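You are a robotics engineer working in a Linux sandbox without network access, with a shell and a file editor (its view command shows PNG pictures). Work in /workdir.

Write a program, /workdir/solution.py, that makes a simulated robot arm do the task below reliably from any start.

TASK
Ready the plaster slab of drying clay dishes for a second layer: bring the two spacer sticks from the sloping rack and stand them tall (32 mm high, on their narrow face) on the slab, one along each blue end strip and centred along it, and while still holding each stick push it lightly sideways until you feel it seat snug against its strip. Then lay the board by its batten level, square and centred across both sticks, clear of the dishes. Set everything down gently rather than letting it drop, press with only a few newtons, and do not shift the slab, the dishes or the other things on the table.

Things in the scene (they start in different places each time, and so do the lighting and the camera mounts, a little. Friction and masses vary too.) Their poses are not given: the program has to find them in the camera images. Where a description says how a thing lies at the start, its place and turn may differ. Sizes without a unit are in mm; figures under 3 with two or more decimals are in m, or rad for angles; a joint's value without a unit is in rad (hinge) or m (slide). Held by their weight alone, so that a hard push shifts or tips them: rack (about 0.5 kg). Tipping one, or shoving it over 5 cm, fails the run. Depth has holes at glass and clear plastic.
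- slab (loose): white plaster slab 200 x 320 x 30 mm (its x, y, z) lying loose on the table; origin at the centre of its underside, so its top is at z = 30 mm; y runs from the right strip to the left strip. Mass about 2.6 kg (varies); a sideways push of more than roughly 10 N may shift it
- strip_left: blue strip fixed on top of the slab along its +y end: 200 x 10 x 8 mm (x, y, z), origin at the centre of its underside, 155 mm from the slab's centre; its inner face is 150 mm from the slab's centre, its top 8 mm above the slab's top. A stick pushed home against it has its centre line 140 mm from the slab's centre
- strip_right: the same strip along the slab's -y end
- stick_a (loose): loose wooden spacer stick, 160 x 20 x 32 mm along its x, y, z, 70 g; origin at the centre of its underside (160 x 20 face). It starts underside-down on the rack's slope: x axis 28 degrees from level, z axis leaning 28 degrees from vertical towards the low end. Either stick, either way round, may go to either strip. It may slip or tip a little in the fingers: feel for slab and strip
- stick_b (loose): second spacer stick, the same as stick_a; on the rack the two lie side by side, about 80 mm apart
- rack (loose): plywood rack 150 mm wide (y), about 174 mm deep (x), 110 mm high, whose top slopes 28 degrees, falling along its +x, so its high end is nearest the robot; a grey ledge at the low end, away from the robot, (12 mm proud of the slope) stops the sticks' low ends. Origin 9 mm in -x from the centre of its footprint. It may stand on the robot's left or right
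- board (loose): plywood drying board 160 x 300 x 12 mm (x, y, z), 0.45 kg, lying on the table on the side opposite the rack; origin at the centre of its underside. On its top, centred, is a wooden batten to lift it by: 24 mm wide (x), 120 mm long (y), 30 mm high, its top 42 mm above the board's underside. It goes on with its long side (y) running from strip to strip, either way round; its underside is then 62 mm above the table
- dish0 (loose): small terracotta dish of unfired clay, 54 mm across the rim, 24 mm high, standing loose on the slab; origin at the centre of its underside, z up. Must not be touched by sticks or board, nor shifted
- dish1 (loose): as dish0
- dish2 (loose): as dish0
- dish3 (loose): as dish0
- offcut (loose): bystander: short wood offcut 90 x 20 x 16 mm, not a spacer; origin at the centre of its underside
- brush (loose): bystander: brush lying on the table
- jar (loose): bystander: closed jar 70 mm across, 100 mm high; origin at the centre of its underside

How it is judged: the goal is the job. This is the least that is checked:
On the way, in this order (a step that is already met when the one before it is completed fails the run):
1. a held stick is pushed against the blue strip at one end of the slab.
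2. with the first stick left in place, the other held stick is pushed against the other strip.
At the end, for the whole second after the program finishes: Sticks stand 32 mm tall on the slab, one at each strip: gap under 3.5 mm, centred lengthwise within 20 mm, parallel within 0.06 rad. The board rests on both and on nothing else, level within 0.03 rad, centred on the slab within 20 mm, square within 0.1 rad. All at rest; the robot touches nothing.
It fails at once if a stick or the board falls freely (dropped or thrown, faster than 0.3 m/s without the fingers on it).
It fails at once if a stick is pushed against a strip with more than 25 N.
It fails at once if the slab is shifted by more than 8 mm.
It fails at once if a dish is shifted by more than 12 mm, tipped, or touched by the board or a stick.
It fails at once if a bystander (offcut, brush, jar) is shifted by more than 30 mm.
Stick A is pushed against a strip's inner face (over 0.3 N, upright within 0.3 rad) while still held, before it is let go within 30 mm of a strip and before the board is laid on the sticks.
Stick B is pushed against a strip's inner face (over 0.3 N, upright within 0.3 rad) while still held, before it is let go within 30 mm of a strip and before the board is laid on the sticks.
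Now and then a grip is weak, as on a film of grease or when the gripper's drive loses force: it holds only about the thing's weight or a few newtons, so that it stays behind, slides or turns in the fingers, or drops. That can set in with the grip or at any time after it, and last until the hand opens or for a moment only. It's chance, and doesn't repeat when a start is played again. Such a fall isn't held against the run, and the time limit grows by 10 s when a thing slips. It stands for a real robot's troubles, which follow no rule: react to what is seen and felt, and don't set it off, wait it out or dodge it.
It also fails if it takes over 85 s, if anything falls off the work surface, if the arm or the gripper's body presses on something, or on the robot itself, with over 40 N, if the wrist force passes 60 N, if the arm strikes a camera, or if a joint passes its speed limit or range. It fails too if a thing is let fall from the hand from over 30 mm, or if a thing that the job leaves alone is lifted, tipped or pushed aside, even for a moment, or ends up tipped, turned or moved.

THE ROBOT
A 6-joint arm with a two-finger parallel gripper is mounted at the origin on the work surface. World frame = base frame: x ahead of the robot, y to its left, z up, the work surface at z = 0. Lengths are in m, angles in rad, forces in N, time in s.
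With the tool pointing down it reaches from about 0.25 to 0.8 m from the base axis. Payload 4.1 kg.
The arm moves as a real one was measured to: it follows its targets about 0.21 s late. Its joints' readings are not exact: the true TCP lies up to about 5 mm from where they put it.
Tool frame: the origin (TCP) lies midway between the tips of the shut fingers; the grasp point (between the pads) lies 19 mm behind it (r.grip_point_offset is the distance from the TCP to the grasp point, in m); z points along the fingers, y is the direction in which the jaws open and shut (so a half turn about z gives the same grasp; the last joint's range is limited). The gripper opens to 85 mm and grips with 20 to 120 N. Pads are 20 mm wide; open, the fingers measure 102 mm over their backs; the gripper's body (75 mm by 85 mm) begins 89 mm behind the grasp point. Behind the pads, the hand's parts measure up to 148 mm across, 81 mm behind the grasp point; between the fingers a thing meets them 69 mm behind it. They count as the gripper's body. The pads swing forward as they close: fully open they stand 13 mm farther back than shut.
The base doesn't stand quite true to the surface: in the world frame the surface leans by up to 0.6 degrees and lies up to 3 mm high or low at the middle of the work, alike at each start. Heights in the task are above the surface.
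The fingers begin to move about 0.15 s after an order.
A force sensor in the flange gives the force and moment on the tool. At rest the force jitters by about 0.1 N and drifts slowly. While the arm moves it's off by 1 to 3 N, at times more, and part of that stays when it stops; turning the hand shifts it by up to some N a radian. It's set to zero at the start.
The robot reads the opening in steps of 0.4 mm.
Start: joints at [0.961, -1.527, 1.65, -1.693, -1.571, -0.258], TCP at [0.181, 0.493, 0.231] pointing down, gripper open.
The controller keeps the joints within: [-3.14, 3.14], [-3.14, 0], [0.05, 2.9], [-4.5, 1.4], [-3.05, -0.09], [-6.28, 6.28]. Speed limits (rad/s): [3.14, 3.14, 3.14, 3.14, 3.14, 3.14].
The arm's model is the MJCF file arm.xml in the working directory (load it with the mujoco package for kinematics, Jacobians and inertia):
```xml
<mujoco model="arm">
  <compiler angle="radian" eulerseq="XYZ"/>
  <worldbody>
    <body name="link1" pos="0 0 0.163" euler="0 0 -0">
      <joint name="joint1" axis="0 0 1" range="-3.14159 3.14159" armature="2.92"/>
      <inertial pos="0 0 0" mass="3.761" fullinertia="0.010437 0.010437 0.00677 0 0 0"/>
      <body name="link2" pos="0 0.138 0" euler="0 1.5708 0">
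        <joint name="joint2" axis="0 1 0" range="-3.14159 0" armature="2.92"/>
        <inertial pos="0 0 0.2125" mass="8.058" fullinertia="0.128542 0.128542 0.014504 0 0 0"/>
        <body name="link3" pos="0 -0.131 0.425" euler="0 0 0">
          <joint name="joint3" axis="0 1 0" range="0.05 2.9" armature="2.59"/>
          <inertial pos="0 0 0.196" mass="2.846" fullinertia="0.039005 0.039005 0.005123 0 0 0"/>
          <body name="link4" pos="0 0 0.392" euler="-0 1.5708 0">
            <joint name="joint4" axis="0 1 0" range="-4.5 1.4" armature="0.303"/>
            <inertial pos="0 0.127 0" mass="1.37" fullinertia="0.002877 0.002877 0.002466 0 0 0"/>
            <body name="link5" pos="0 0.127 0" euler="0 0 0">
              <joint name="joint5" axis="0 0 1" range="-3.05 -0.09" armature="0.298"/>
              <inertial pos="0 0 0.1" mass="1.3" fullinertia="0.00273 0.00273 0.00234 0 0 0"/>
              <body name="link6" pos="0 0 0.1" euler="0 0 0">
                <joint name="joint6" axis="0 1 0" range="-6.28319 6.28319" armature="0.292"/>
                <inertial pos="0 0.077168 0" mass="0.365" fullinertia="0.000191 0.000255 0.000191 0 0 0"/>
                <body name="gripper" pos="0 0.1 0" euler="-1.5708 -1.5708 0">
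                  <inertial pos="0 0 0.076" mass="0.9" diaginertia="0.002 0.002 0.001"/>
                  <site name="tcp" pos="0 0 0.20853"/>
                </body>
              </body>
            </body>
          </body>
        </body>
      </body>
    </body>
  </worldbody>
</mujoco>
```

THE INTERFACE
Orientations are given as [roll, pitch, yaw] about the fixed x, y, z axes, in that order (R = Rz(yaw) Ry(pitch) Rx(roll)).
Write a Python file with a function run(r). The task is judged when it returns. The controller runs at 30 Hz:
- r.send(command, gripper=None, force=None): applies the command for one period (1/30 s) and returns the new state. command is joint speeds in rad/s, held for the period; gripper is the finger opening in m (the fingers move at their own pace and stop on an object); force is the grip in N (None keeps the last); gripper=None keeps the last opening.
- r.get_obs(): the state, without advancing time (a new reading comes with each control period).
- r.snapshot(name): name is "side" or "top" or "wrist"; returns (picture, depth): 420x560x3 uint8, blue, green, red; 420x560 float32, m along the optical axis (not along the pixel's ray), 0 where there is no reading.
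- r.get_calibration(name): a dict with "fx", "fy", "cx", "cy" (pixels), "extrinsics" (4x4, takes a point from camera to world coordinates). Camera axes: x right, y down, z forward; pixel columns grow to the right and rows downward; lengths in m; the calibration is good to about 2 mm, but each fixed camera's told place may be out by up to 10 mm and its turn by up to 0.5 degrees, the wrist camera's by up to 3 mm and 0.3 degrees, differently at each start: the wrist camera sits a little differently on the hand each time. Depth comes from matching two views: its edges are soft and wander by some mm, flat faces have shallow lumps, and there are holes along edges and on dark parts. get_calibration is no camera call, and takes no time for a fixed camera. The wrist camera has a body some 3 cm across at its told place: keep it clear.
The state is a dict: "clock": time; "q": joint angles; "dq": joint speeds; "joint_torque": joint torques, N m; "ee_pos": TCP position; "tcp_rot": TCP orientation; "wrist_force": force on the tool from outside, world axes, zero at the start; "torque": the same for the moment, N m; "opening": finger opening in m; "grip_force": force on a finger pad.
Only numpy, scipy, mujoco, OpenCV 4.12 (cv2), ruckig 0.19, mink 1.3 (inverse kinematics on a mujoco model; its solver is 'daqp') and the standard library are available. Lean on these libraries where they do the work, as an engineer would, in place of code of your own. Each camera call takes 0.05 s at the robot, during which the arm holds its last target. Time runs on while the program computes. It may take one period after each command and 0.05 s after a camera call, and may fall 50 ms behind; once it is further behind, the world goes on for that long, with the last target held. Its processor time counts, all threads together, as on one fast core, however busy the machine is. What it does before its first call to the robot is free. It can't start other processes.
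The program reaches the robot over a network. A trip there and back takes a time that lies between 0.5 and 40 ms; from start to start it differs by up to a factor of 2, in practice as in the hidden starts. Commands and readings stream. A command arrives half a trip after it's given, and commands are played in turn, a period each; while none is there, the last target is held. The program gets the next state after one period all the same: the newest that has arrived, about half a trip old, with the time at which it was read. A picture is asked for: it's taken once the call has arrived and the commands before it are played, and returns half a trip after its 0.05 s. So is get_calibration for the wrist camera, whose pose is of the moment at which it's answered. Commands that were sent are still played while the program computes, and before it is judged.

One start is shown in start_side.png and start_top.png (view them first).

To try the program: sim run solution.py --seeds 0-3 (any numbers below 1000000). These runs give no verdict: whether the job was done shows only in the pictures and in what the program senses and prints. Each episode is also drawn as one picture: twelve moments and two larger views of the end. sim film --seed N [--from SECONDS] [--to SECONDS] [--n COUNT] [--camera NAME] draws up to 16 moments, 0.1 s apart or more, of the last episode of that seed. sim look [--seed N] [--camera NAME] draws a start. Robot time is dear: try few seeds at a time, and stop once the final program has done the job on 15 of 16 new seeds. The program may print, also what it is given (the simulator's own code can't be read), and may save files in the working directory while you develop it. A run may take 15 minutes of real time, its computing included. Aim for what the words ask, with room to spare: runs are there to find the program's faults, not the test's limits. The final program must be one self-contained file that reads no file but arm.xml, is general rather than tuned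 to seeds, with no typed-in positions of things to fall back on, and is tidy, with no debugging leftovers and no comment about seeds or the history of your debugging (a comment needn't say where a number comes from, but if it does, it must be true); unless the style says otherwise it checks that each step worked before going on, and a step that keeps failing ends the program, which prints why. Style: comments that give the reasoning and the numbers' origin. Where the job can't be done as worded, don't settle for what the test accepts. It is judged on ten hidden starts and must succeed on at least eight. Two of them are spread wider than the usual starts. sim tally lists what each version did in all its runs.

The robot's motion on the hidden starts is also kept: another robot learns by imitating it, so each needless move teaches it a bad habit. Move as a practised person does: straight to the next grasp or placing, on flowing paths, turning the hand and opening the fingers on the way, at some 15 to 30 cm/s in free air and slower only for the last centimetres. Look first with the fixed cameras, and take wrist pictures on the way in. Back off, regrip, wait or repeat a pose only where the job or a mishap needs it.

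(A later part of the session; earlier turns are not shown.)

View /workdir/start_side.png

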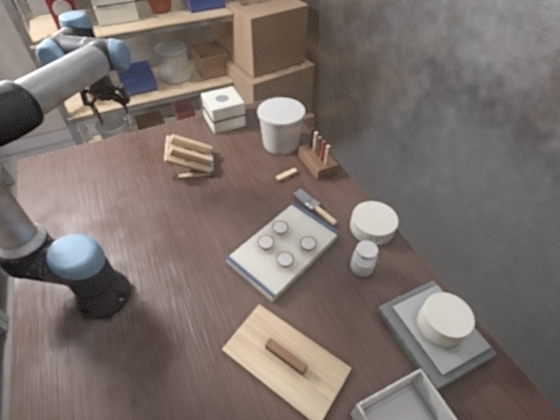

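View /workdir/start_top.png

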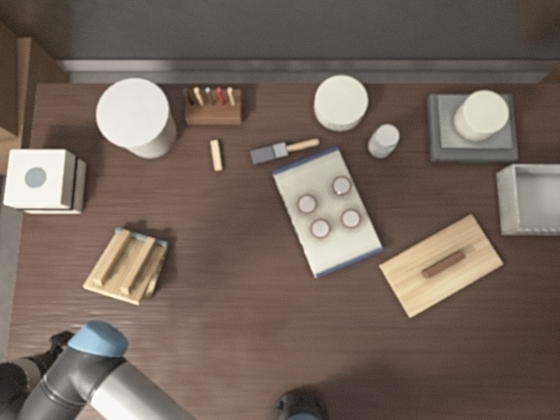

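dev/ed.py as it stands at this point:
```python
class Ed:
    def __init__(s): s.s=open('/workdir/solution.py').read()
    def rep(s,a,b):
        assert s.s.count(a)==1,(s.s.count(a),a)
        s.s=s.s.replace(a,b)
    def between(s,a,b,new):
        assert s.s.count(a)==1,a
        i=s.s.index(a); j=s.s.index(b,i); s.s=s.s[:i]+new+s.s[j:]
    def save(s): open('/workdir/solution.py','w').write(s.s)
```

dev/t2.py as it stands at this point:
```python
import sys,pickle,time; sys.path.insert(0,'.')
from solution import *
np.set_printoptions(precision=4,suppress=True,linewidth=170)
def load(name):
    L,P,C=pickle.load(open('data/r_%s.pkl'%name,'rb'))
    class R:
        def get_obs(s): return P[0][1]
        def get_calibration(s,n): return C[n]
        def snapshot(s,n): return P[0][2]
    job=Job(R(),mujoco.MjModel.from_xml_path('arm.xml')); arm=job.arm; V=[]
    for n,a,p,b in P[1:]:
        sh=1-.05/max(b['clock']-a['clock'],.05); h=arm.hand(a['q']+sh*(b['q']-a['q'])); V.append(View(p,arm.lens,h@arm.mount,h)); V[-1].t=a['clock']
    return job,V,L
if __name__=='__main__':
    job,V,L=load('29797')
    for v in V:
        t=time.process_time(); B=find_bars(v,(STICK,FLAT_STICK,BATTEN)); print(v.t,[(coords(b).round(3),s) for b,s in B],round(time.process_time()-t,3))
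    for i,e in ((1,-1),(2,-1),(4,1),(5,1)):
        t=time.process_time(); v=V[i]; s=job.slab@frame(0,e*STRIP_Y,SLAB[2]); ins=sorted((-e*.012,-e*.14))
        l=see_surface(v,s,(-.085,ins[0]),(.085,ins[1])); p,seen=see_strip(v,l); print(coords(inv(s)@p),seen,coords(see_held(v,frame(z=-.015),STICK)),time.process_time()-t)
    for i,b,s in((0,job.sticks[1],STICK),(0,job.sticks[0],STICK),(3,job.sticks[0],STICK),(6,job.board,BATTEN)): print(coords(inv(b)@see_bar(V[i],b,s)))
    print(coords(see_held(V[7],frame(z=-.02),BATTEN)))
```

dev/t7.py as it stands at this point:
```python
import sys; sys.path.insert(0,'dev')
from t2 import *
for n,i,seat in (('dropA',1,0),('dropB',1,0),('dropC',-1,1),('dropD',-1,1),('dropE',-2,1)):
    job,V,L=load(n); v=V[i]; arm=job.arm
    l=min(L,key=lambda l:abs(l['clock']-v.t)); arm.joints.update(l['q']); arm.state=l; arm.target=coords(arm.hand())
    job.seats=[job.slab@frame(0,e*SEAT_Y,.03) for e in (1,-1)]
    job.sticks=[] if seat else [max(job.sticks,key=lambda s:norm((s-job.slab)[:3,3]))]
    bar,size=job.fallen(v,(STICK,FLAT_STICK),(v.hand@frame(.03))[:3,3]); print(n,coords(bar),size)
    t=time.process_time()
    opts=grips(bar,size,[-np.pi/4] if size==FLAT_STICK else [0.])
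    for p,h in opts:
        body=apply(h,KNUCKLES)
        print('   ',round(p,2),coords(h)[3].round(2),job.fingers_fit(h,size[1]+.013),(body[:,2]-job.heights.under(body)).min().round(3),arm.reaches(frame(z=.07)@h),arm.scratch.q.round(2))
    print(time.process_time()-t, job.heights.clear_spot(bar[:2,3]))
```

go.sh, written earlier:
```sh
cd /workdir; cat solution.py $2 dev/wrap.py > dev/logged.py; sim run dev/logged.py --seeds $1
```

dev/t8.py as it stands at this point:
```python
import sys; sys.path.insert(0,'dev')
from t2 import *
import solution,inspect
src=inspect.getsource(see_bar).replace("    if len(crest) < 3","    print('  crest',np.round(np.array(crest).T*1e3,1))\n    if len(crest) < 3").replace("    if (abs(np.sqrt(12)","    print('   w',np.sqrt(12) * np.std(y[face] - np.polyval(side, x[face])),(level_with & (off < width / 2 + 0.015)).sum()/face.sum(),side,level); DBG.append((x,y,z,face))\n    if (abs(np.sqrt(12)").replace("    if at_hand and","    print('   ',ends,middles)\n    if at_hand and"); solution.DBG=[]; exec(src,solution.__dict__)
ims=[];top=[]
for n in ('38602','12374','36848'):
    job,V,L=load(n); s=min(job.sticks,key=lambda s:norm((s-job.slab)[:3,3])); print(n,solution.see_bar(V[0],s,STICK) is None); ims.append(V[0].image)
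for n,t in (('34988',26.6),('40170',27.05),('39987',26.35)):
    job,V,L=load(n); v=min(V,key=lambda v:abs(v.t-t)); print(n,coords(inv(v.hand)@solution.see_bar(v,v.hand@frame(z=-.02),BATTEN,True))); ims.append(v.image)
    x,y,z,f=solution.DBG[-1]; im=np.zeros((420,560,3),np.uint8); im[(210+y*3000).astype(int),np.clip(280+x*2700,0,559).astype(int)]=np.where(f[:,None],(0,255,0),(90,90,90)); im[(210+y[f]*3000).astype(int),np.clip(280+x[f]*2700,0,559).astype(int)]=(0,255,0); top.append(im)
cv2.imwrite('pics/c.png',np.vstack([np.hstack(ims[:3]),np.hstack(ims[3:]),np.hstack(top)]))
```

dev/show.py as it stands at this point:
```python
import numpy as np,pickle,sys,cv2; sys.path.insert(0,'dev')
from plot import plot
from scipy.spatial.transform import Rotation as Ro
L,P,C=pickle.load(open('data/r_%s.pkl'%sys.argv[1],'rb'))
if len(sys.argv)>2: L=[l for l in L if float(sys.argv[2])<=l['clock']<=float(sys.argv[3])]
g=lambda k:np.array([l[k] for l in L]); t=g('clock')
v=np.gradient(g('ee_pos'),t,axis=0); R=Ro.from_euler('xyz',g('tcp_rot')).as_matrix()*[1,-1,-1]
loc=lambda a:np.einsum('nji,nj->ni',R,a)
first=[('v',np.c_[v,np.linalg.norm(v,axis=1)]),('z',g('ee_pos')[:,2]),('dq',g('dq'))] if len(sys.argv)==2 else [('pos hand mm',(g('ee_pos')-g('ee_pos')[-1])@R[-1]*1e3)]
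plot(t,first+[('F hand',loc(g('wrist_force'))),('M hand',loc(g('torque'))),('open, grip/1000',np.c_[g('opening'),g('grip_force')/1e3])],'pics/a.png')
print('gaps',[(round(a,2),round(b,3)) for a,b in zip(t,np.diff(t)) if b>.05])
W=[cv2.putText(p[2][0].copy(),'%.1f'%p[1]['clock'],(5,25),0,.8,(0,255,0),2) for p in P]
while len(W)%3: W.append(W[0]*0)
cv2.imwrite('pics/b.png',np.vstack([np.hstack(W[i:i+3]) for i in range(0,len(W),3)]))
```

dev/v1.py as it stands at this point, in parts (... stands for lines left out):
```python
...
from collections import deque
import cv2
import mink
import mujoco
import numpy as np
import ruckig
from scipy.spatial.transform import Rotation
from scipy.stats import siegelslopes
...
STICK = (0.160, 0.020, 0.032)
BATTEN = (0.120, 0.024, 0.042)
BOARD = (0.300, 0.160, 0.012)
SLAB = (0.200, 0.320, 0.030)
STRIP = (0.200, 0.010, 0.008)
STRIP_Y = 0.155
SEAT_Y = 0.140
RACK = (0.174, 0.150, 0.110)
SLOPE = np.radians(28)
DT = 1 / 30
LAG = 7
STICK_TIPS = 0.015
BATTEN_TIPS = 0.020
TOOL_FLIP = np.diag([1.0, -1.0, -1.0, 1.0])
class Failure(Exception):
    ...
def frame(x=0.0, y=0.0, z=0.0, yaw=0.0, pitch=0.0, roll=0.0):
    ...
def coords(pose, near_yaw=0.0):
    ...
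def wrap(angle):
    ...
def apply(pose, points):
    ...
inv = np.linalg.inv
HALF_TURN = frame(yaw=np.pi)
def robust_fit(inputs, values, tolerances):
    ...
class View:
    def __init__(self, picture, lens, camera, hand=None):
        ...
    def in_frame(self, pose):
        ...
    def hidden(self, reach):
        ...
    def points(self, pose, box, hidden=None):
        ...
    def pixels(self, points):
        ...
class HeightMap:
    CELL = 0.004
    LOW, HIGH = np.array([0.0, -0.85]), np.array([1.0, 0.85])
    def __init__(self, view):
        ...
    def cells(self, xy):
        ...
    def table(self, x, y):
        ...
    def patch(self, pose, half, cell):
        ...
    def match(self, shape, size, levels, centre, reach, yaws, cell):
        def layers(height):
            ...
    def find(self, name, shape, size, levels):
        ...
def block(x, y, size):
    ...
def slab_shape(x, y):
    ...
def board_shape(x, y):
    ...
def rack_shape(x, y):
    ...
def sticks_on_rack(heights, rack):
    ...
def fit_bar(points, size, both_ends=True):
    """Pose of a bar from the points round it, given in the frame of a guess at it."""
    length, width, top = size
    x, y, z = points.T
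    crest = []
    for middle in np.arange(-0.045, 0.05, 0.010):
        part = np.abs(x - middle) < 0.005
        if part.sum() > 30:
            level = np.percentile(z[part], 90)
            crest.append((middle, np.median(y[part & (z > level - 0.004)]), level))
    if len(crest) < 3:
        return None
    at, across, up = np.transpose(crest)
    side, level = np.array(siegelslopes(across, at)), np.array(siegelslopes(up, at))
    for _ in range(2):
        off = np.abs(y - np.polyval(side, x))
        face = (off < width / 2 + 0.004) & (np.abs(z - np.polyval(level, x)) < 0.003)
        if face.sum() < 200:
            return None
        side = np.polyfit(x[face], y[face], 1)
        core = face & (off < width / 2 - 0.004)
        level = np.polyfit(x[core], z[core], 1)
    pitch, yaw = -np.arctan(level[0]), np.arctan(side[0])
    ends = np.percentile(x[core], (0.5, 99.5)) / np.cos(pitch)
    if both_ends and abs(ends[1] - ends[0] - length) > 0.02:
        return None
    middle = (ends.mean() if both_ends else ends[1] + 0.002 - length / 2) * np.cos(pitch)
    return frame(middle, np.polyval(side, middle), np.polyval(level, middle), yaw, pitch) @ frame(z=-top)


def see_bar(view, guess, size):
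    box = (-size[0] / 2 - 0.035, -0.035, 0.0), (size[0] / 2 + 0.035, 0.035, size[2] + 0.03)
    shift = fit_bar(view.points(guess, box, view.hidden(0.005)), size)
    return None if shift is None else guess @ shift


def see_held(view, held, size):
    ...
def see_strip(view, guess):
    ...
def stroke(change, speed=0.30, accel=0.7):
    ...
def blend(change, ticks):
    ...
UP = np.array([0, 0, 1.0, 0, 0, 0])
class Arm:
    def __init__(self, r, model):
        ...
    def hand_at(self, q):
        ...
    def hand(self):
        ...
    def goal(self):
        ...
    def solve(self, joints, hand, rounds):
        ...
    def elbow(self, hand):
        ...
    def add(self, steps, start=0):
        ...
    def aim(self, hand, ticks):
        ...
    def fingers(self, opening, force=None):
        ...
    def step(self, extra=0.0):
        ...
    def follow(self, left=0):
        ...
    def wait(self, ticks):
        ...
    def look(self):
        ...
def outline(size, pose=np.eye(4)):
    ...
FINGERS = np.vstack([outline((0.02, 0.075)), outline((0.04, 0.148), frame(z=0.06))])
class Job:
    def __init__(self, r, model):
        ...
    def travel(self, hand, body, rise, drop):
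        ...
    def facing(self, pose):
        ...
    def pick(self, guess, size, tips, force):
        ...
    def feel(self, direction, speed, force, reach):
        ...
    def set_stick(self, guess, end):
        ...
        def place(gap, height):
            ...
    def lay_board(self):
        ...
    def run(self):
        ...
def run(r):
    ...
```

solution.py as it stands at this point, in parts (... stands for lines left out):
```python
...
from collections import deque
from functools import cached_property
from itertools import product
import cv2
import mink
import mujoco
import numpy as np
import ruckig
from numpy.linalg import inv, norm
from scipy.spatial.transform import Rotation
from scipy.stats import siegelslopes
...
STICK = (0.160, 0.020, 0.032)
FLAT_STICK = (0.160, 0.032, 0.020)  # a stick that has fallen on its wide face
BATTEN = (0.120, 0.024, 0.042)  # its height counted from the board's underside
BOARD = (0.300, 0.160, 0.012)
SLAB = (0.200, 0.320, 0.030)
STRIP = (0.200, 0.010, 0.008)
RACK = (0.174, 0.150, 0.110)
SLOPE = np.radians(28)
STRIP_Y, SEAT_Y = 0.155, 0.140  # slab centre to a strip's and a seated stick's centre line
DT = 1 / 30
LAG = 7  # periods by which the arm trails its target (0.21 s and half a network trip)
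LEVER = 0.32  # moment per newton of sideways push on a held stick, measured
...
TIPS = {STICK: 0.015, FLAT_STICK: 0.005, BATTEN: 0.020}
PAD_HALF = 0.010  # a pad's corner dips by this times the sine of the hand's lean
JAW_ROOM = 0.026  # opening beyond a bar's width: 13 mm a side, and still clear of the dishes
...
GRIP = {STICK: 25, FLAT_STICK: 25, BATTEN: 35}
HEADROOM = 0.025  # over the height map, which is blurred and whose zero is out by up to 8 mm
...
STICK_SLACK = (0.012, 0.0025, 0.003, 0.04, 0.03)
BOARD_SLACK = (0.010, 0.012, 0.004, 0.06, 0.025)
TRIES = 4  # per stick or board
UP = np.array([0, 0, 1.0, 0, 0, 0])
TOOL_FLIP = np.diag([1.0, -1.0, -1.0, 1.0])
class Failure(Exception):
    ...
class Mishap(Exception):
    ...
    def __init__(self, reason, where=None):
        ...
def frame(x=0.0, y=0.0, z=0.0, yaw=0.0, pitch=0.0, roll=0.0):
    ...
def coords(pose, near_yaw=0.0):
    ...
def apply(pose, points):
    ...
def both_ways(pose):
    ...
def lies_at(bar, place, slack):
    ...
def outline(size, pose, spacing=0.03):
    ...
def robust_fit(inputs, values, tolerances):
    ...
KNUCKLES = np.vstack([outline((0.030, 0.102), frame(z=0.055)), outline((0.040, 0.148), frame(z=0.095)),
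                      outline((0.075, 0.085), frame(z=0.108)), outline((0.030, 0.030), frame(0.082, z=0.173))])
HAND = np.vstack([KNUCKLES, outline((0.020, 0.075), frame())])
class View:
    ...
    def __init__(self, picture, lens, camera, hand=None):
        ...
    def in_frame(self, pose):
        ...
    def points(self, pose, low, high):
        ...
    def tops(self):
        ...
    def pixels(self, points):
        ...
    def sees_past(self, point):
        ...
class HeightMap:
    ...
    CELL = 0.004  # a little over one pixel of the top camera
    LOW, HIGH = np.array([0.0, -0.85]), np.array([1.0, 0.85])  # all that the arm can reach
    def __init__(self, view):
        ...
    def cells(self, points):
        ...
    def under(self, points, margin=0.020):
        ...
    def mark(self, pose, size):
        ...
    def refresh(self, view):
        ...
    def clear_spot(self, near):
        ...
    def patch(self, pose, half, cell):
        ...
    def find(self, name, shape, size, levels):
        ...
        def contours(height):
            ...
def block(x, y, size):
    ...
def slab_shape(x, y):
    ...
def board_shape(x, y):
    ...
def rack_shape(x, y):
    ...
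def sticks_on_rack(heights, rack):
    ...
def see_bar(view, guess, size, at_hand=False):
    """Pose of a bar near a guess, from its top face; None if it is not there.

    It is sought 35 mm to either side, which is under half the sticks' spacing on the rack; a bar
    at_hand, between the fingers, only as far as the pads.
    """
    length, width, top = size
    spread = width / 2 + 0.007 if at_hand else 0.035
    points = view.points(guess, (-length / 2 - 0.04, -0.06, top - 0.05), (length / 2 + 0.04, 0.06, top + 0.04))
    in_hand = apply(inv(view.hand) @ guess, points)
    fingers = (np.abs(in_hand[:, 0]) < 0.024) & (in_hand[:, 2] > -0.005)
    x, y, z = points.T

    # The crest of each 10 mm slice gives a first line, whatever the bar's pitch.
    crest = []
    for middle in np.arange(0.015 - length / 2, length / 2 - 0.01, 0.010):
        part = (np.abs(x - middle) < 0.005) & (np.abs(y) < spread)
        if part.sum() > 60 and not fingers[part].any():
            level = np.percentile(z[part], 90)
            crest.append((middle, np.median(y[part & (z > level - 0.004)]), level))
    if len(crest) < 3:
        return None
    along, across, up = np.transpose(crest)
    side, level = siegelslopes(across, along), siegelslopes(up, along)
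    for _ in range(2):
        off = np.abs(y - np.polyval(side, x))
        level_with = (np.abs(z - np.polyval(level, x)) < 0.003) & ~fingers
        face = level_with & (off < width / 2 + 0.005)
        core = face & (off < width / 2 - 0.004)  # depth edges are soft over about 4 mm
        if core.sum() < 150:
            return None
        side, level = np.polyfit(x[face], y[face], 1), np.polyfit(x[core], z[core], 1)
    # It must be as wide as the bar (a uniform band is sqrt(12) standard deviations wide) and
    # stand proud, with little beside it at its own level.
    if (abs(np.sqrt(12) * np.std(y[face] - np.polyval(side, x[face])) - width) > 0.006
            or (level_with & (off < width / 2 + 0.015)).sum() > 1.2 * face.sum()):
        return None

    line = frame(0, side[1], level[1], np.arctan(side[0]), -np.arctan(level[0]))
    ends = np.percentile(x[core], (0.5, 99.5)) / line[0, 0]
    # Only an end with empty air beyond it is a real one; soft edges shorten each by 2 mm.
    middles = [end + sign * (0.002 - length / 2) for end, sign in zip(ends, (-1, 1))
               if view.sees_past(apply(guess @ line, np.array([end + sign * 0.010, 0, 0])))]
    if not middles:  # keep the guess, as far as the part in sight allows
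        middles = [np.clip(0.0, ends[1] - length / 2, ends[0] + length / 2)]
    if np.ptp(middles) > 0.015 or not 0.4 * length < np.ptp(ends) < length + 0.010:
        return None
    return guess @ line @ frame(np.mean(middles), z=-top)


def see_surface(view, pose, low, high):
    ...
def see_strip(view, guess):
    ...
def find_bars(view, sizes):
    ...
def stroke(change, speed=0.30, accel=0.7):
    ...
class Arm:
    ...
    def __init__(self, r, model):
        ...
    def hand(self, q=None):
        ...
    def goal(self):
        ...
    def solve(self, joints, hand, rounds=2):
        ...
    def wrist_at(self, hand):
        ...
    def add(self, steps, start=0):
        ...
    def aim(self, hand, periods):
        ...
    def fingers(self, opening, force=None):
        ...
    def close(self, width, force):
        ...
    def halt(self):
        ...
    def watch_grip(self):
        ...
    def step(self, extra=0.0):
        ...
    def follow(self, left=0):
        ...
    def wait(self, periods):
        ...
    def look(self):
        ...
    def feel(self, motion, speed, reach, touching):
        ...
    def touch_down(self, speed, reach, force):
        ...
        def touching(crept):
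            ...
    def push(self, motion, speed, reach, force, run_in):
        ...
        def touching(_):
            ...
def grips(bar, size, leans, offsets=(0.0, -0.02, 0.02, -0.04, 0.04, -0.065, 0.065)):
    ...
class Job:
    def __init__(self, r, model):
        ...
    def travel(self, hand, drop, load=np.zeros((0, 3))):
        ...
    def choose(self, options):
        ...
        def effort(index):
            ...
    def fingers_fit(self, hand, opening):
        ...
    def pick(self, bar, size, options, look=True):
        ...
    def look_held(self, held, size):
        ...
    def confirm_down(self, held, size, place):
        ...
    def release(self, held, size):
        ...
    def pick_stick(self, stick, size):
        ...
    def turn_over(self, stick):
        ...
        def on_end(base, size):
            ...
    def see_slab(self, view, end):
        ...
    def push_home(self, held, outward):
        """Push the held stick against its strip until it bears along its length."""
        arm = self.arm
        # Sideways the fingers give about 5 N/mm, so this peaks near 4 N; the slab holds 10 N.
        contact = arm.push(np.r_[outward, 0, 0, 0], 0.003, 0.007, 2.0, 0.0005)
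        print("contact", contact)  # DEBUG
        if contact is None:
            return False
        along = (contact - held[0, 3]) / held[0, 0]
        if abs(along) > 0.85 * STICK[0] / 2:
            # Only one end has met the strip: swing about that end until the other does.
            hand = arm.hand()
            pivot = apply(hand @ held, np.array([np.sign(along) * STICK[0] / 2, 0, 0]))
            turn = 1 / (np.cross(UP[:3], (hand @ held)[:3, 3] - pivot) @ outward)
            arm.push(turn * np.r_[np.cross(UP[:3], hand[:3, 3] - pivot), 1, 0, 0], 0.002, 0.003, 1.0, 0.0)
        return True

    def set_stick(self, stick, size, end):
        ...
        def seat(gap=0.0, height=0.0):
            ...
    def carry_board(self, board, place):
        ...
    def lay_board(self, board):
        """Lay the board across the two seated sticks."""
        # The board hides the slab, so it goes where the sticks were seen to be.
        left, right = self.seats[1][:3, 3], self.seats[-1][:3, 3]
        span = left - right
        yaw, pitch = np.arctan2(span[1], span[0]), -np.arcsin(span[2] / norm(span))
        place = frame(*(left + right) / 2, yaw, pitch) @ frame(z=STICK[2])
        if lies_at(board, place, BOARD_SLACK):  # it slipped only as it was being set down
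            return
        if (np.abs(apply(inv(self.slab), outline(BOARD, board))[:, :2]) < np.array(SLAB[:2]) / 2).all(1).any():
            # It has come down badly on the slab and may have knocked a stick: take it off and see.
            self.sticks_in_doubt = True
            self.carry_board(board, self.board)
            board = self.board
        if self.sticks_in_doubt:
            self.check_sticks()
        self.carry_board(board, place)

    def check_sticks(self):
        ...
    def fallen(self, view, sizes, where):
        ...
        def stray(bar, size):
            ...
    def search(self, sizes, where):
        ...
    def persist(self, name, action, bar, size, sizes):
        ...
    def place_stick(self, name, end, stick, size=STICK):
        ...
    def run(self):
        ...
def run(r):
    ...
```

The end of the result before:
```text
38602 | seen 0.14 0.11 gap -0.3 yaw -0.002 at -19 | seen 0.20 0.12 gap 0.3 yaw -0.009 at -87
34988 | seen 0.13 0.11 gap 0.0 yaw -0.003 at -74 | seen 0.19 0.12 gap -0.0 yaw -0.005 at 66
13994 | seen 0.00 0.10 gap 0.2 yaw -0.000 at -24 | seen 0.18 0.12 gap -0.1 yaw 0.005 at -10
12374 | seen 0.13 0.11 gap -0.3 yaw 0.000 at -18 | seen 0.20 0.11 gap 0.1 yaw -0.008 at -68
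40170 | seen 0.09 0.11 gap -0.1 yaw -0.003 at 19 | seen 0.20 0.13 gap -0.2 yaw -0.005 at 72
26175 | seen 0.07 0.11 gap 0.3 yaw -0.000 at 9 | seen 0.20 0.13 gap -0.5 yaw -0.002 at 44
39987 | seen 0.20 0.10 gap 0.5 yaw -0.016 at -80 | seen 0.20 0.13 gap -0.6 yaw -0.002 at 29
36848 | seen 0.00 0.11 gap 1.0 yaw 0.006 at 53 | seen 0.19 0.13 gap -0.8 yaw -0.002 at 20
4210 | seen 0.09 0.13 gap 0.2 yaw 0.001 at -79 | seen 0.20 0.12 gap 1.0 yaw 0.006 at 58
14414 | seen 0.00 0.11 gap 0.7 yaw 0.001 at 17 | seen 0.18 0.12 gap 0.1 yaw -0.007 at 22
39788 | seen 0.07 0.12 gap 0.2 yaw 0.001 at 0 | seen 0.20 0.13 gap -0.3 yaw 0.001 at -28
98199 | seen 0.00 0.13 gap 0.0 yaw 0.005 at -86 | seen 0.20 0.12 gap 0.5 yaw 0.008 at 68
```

```bash
cd /workdir; python - <<'E'
import sys; sys.path.insert(0,'dev')
from ed import Ed
e=Ed()
e.rep('''            hand = arm.hand()
            pivot =''','''            arm.wait(LAG)  # for the force to settle
            hand = arm.hand()
            pivot =''')
e.rep('''        if lies_at(board, place, BOARD_SLACK):  # it''','''        if board is not self.board and lies_at(board, place, BOARD_SLACK):  # it''')
e.save()
E
cat > dev/yawerr.py <<'E'

_ss=see_strip
def see_strip(v,g):
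    p,s=_ss(v,g)
    return (p@frame(yaw=.025) if s>.05 else p),s
E
sh dev/go.sh 19 dev/yawerr.py | grep -v -E '^    (strip)'; python dev/show.py 39987 6.5 11.5
```

View /workdir/pics/a.png

```text
seed 19: ran (29.05 s, 0.17 s of it while the program computed)
  peaks (forces smoothed over 0.04 s; joint_speed as a share of its limit): {'wrist_N': 6.3, 'joint_speed': 0.48}
  printed:
    pick [ 0.0076 -0.0139  0.0005 -0.0253 -0.0081 -0.    ] [-0.     0.    -0.015  0.     0.    -0.   ]
    fine [-0.0004 -0.0006 -0.      0.0076 -0.0017 -0.    ]
    held [-0.0006  0.0002 -0.0155 -0.0043  0.0006 -0.    ]
    held [-0.0002  0.     -0.0155 -0.0035  0.0005  0.    ]
    down True [-0.     -0.003   0.0004  0.     -0.     -0.    ] 7.1083
    contact 0.07463905944905949
    side True [-0.      0.0005  0.0004 -0.0247 -0.     -0.0013] 9.6083
    error [-0.      0.0006  0.0003 -0.0278  0.0007 -0.0013]
    pick [ 0.0069 -0.0086  0.001  -0.0086 -0.0084 -0.    ] [ 0.     0.    -0.015  0.     0.    -0.   ]
    fine [ 0.0011 -0.0007  0.0006 -0.0131 -0.0007 -0.    ]
    held [-0.0001  0.     -0.0155 -0.0019  0.0002 -0.    ]
    held [-0.0001  0.0001 -0.0155  0.      0.0005  0.    ]
    down True [-0.      0.003   0.0003  0.      0.      0.    ] 18.0333
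    contact -0.06716022974306654
    side True [ 0.0001  0.0009  0.0003  0.     -0.0002  0.0005] 19.1667
    error [ 0.0002  0.001   0.0002 -0.0149  0.0006  0.0005]
    pick [-0.0046 -0.0137 -0.0001 -0.0859 -0.0097  0.    ] [ 0.    0.   -0.02  0.    0.    0.  ]
    fine [ 0.0014 -0.0023  0.0004  0.0634 -0.0001  0.    ]
    held [ 0.0001 -0.0002 -0.0204 -0.0032 -0.0006 -0.    ]
    held [-0.     -0.     -0.0204 -0.0014 -0.0001 -0.    ]
    down True [-0.     -0.0001  0.0006 -0.      0.0001 -0.0003] 26.3167
    error [ 0.0002 -0.0003  0.0003  0.0012 -0.0044 -0.0003]
    Both sticks are seated and the board lies on them.
    log /workdir/data/r_39987.pkl
seed 19 drawn, picture: /workdir/pics/film_37_19.png
1 run
gaps [(np.float64(9.84), np.float64(0.108))]
```

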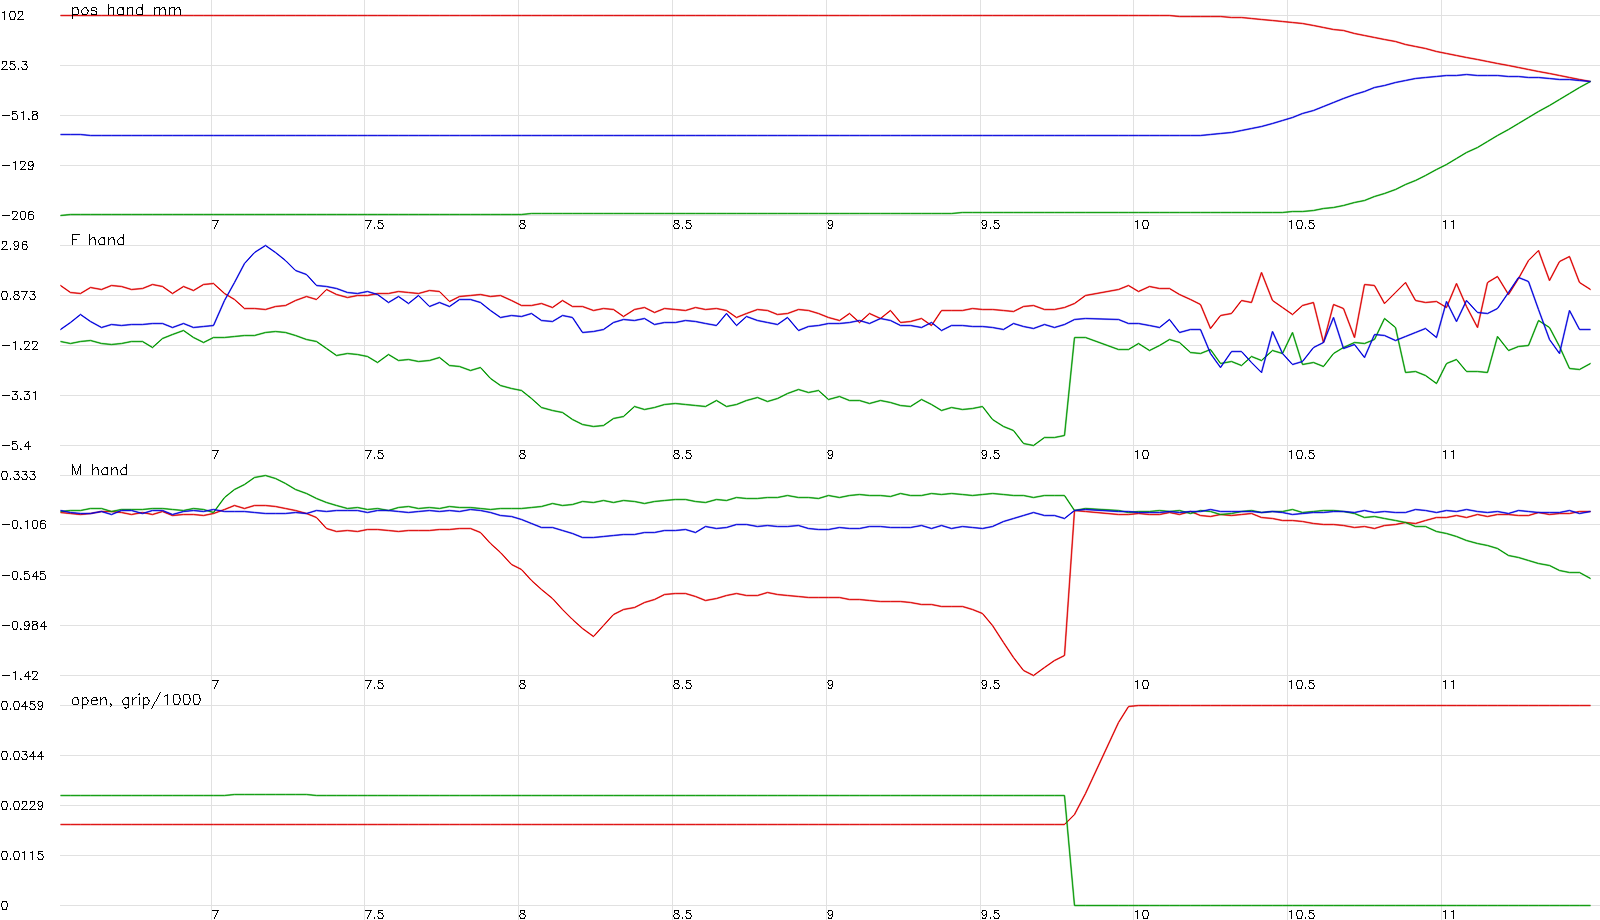

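```bash
cd /workdir; cat > dev/t11.py <<'E'
import sys; sys.path.insert(0,'dev')
from t2 import *
import solution,inspect
src=inspect.getsource(see_bar).replace("    if (abs(np.sqrt(12)","    DBG.append((x,y,z,face))\n    if (abs(np.sqrt(12)"); solution.DBG=[]; exec(src,solution.__dict__)
ims=[];top=[]
for n in ('39987','34988','40170'):
    job,V,L=load(n); _,P,C=pickle.load(open('data/r_%s.pkl'%n,'rb')); v=next(v for v,p in zip(V,P[1:]) if p[1]['opening']>.048); print(n,coords(inv(job.board)@solution.see_bar(v,job.board,BATTEN))); ims.append(v.image)
    x,y,z,f=solution.DBG[-1]; im=np.zeros((420,560,3),np.uint8); im[(210+y*3000).astype(int),np.clip(280+x*2700,0,559).astype(int)]=(90,90,90); im[(210+y[f]*3000).astype(int),np.clip(280+x[f]*2700,0,559).astype(int)]=(0,255,0); top.append(im)
cv2.imwrite('pics/c.png',np.vstack([np.hstack(ims),np.hstack(top)]))
E
python dev/t11.py
```

View /workdir/pics/c.png

```text
39987 [-0.0046 -0.0134 -0.0001 -0.0856 -0.0095  0.    ]
34988 [-0.0008 -0.0161  0.0016  0.1157  0.001  -0.    ]
40170 [ 0.0013 -0.0196  0.0027  0.0908  0.0009  0.    ]
```

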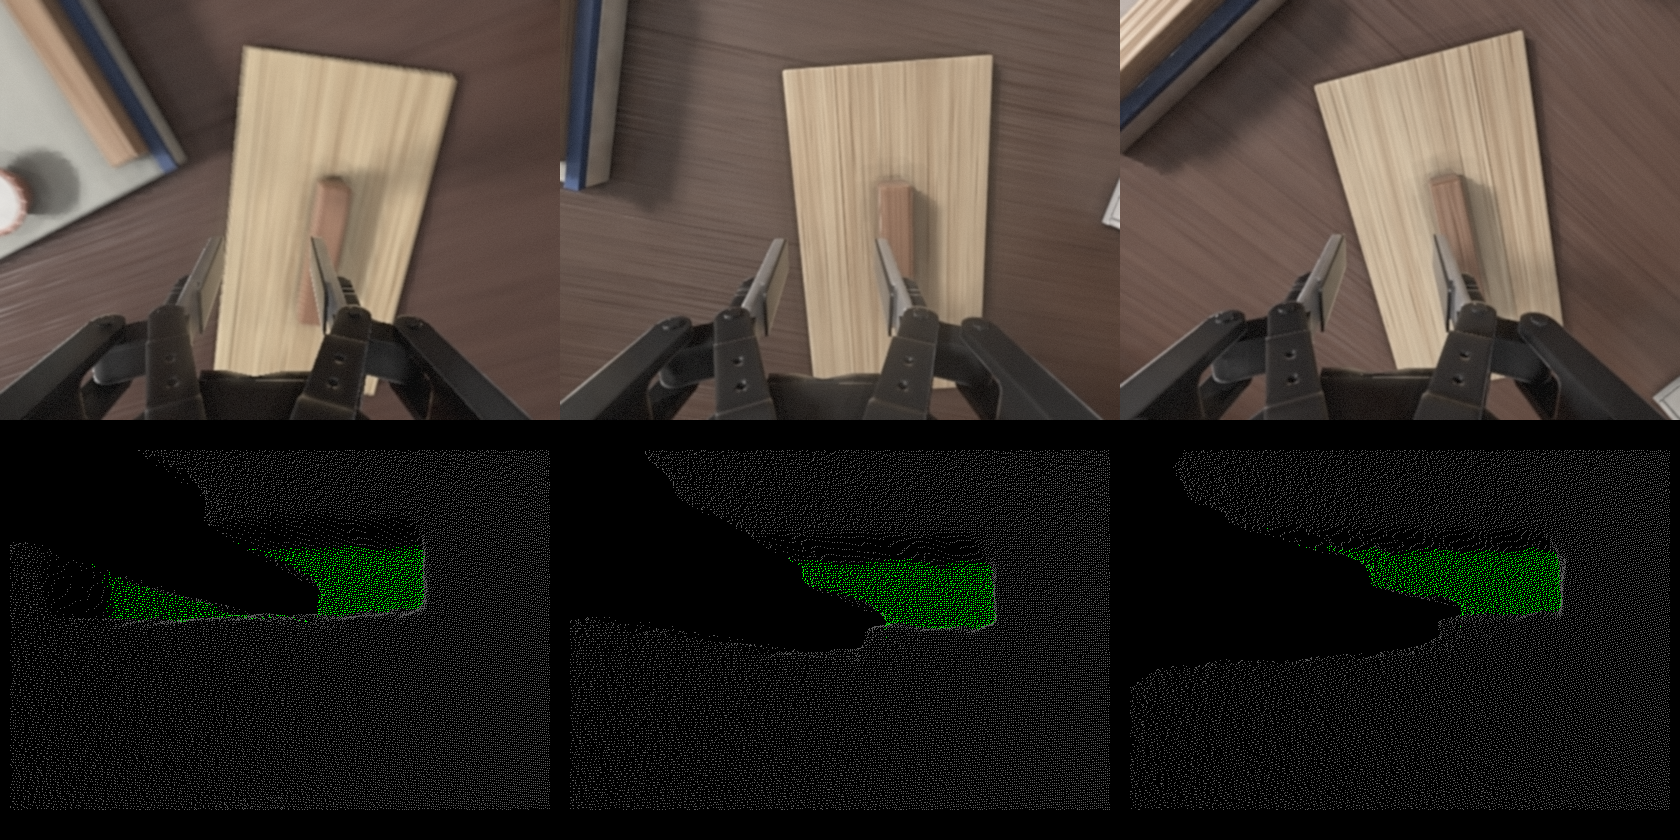

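```bash
cd /workdir; python - <<'E'
import sys; sys.path.insert(0,'dev')
from ed import Ed
e=Ed()
e.between("        side, level = np.polyfit(x[face]","    line = frame(",'''        level = np.polyfit(x[core], z[core], 1)
        # Only 5 mm slices that show the bar's full width tell where its middle is; a finger may
        # hide part of the others. A uniform band is sqrt(12) standard deviations wide.
        slices = (x[face] // 0.005 - x[face].min() // 0.005).astype(int)
        count = np.maximum(np.bincount(slices), 1)
        along, across, square = (np.bincount(slices, values) / count for values in (x[face], y[face], y[face] ** 2))
        full = np.abs(np.sqrt(12 * np.abs(square - across ** 2)) - width) < 0.0045
        if full.sum() < 5:
            return None
        side = (np.polyfit(along[full], across[full], 1) if np.ptp(along[full]) > 0.060
                else (0.0, np.median(across[full])))  # too short a piece to give a direction
    if (level_with & (off < width / 2 + 0.015)).sum() > 1.2 * face.sum():
        return None  # it does not stand proud of what is beside it

''')
e.rep("not 0.4 * length < np.ptp(ends) < length + 0.010","np.ptp(ends) > length + 0.010")
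e.rep("0.85 * STICK[0] / 2","0.7 * STICK[0] / 2")
e.save()
E
cat > dev/t12.py <<'E'
import sys; sys.path.insert(0,'dev')
from t2 import *
for n in sys.argv[1:]:
    job,V,L=load(n); _,P,C=pickle.load(open('data/r_%s.pkl'%n,'rb')); out=[]
    g=lambda k:np.array([l[k] for l in L]); t=g('clock'); gf=g('grip_force')
    for v,p in zip(V,P[1:]):
        a=p[1]
        if a['opening']>.045 and norm(a['dq'])>.1:
            j=np.flatnonzero((t>v.t)&(gf>10))[0]; H=job.arm.hand(L[j]['q']); size=BATTEN if a['opening']>.048 else STICK
            gs=min([w for s in job.sticks+[job.board] for w in both_ways(s)],key=lambda s:norm((s-H)[:3,3])+norm((s-H)[:3,1]))
            if norm((gs-H)[:3,3])>.06: continue
            b=see_bar(v,gs,size); out.append('None' if b is None else '%.1f/%.3f'%(coords(inv(H)@b)[1]*1e3,coords(inv(H)@b)[3]))
        if a['grip_force']>15:
            size=BATTEN if a['grip_force']>32.5 else STICK
            if see_bar(v,v.hand@frame(z=-TIPS[size]),size,True) is None: out.append('HELD-NONE')
    print(n,*out)
E
python dev/t12.py 38602 34988 13994 12374 40170 26175 39987 36848 4210 14414 39788 98199; python dev/t7.py | grep drop
```

```text
38602 1.3/-0.004 -0.0/-0.001 -2.8/-0.004 -1.9/-0.016
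34988 -0.0/0.000 -1.4/-0.020 2.4/-0.116 None
13994 0.0/-0.002 1.2/0.008 1.3/-0.025
12374 1.1/0.001 -0.5/-0.011 0.4/-0.054
40170 -0.1/0.000 -0.7/-0.008 2.8/-0.091 -1.4/-0.002
26175 0.1/-0.004 -1.5/-0.010 -1.9/-0.000
39987 0.5/-0.008 -0.1/0.001 1.2/0.002 0.1/-0.003 0.6/-0.025 -0.1/0.017
36848 1.2/0.010 -1.5/-0.000 -1.7/0.006
4210 -0.1/0.000 -0.5/0.015 -0.3/0.001
14414 -0.0/-0.003 0.4/-0.013 -0.1/0.001
39788 -0.0/-0.001 -0.0/-0.001 -0.2/0.000
98199 -0.2/0.009 -0.5/0.015 -0.1/0.000
Traceback (most recent call last):
  File "/workdir/dev/t7.py", line 8, in <module>
    bar,size=job.fallen(v,(STICK,FLAT_STICK),(v.hand@frame(.03))[:3,3]); print(n,coords(bar),size)
             ~~~~~~~~~~^^^^^^^^^^^^^^^^^^^^^^^^^^^^^^^^^^^^^^^^^^^^^^^^
  File "/workdir/solution.py", line 937, in fallen
    bars = [found for found in find_bars(view, sizes) if stray(*found)]
                                                         ~~~~~^^^^^^^^
  File "/workdir/solution.py", line 934, in stray
    known = any(norm((bar - other)[:3, 3]) < 0.025 for other in (*self.sticks, *self.seats.values()))
                                                                                ^^^^^^^^^^^^^^^^^
AttributeError: 'list' object has no attribute 'values'
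```

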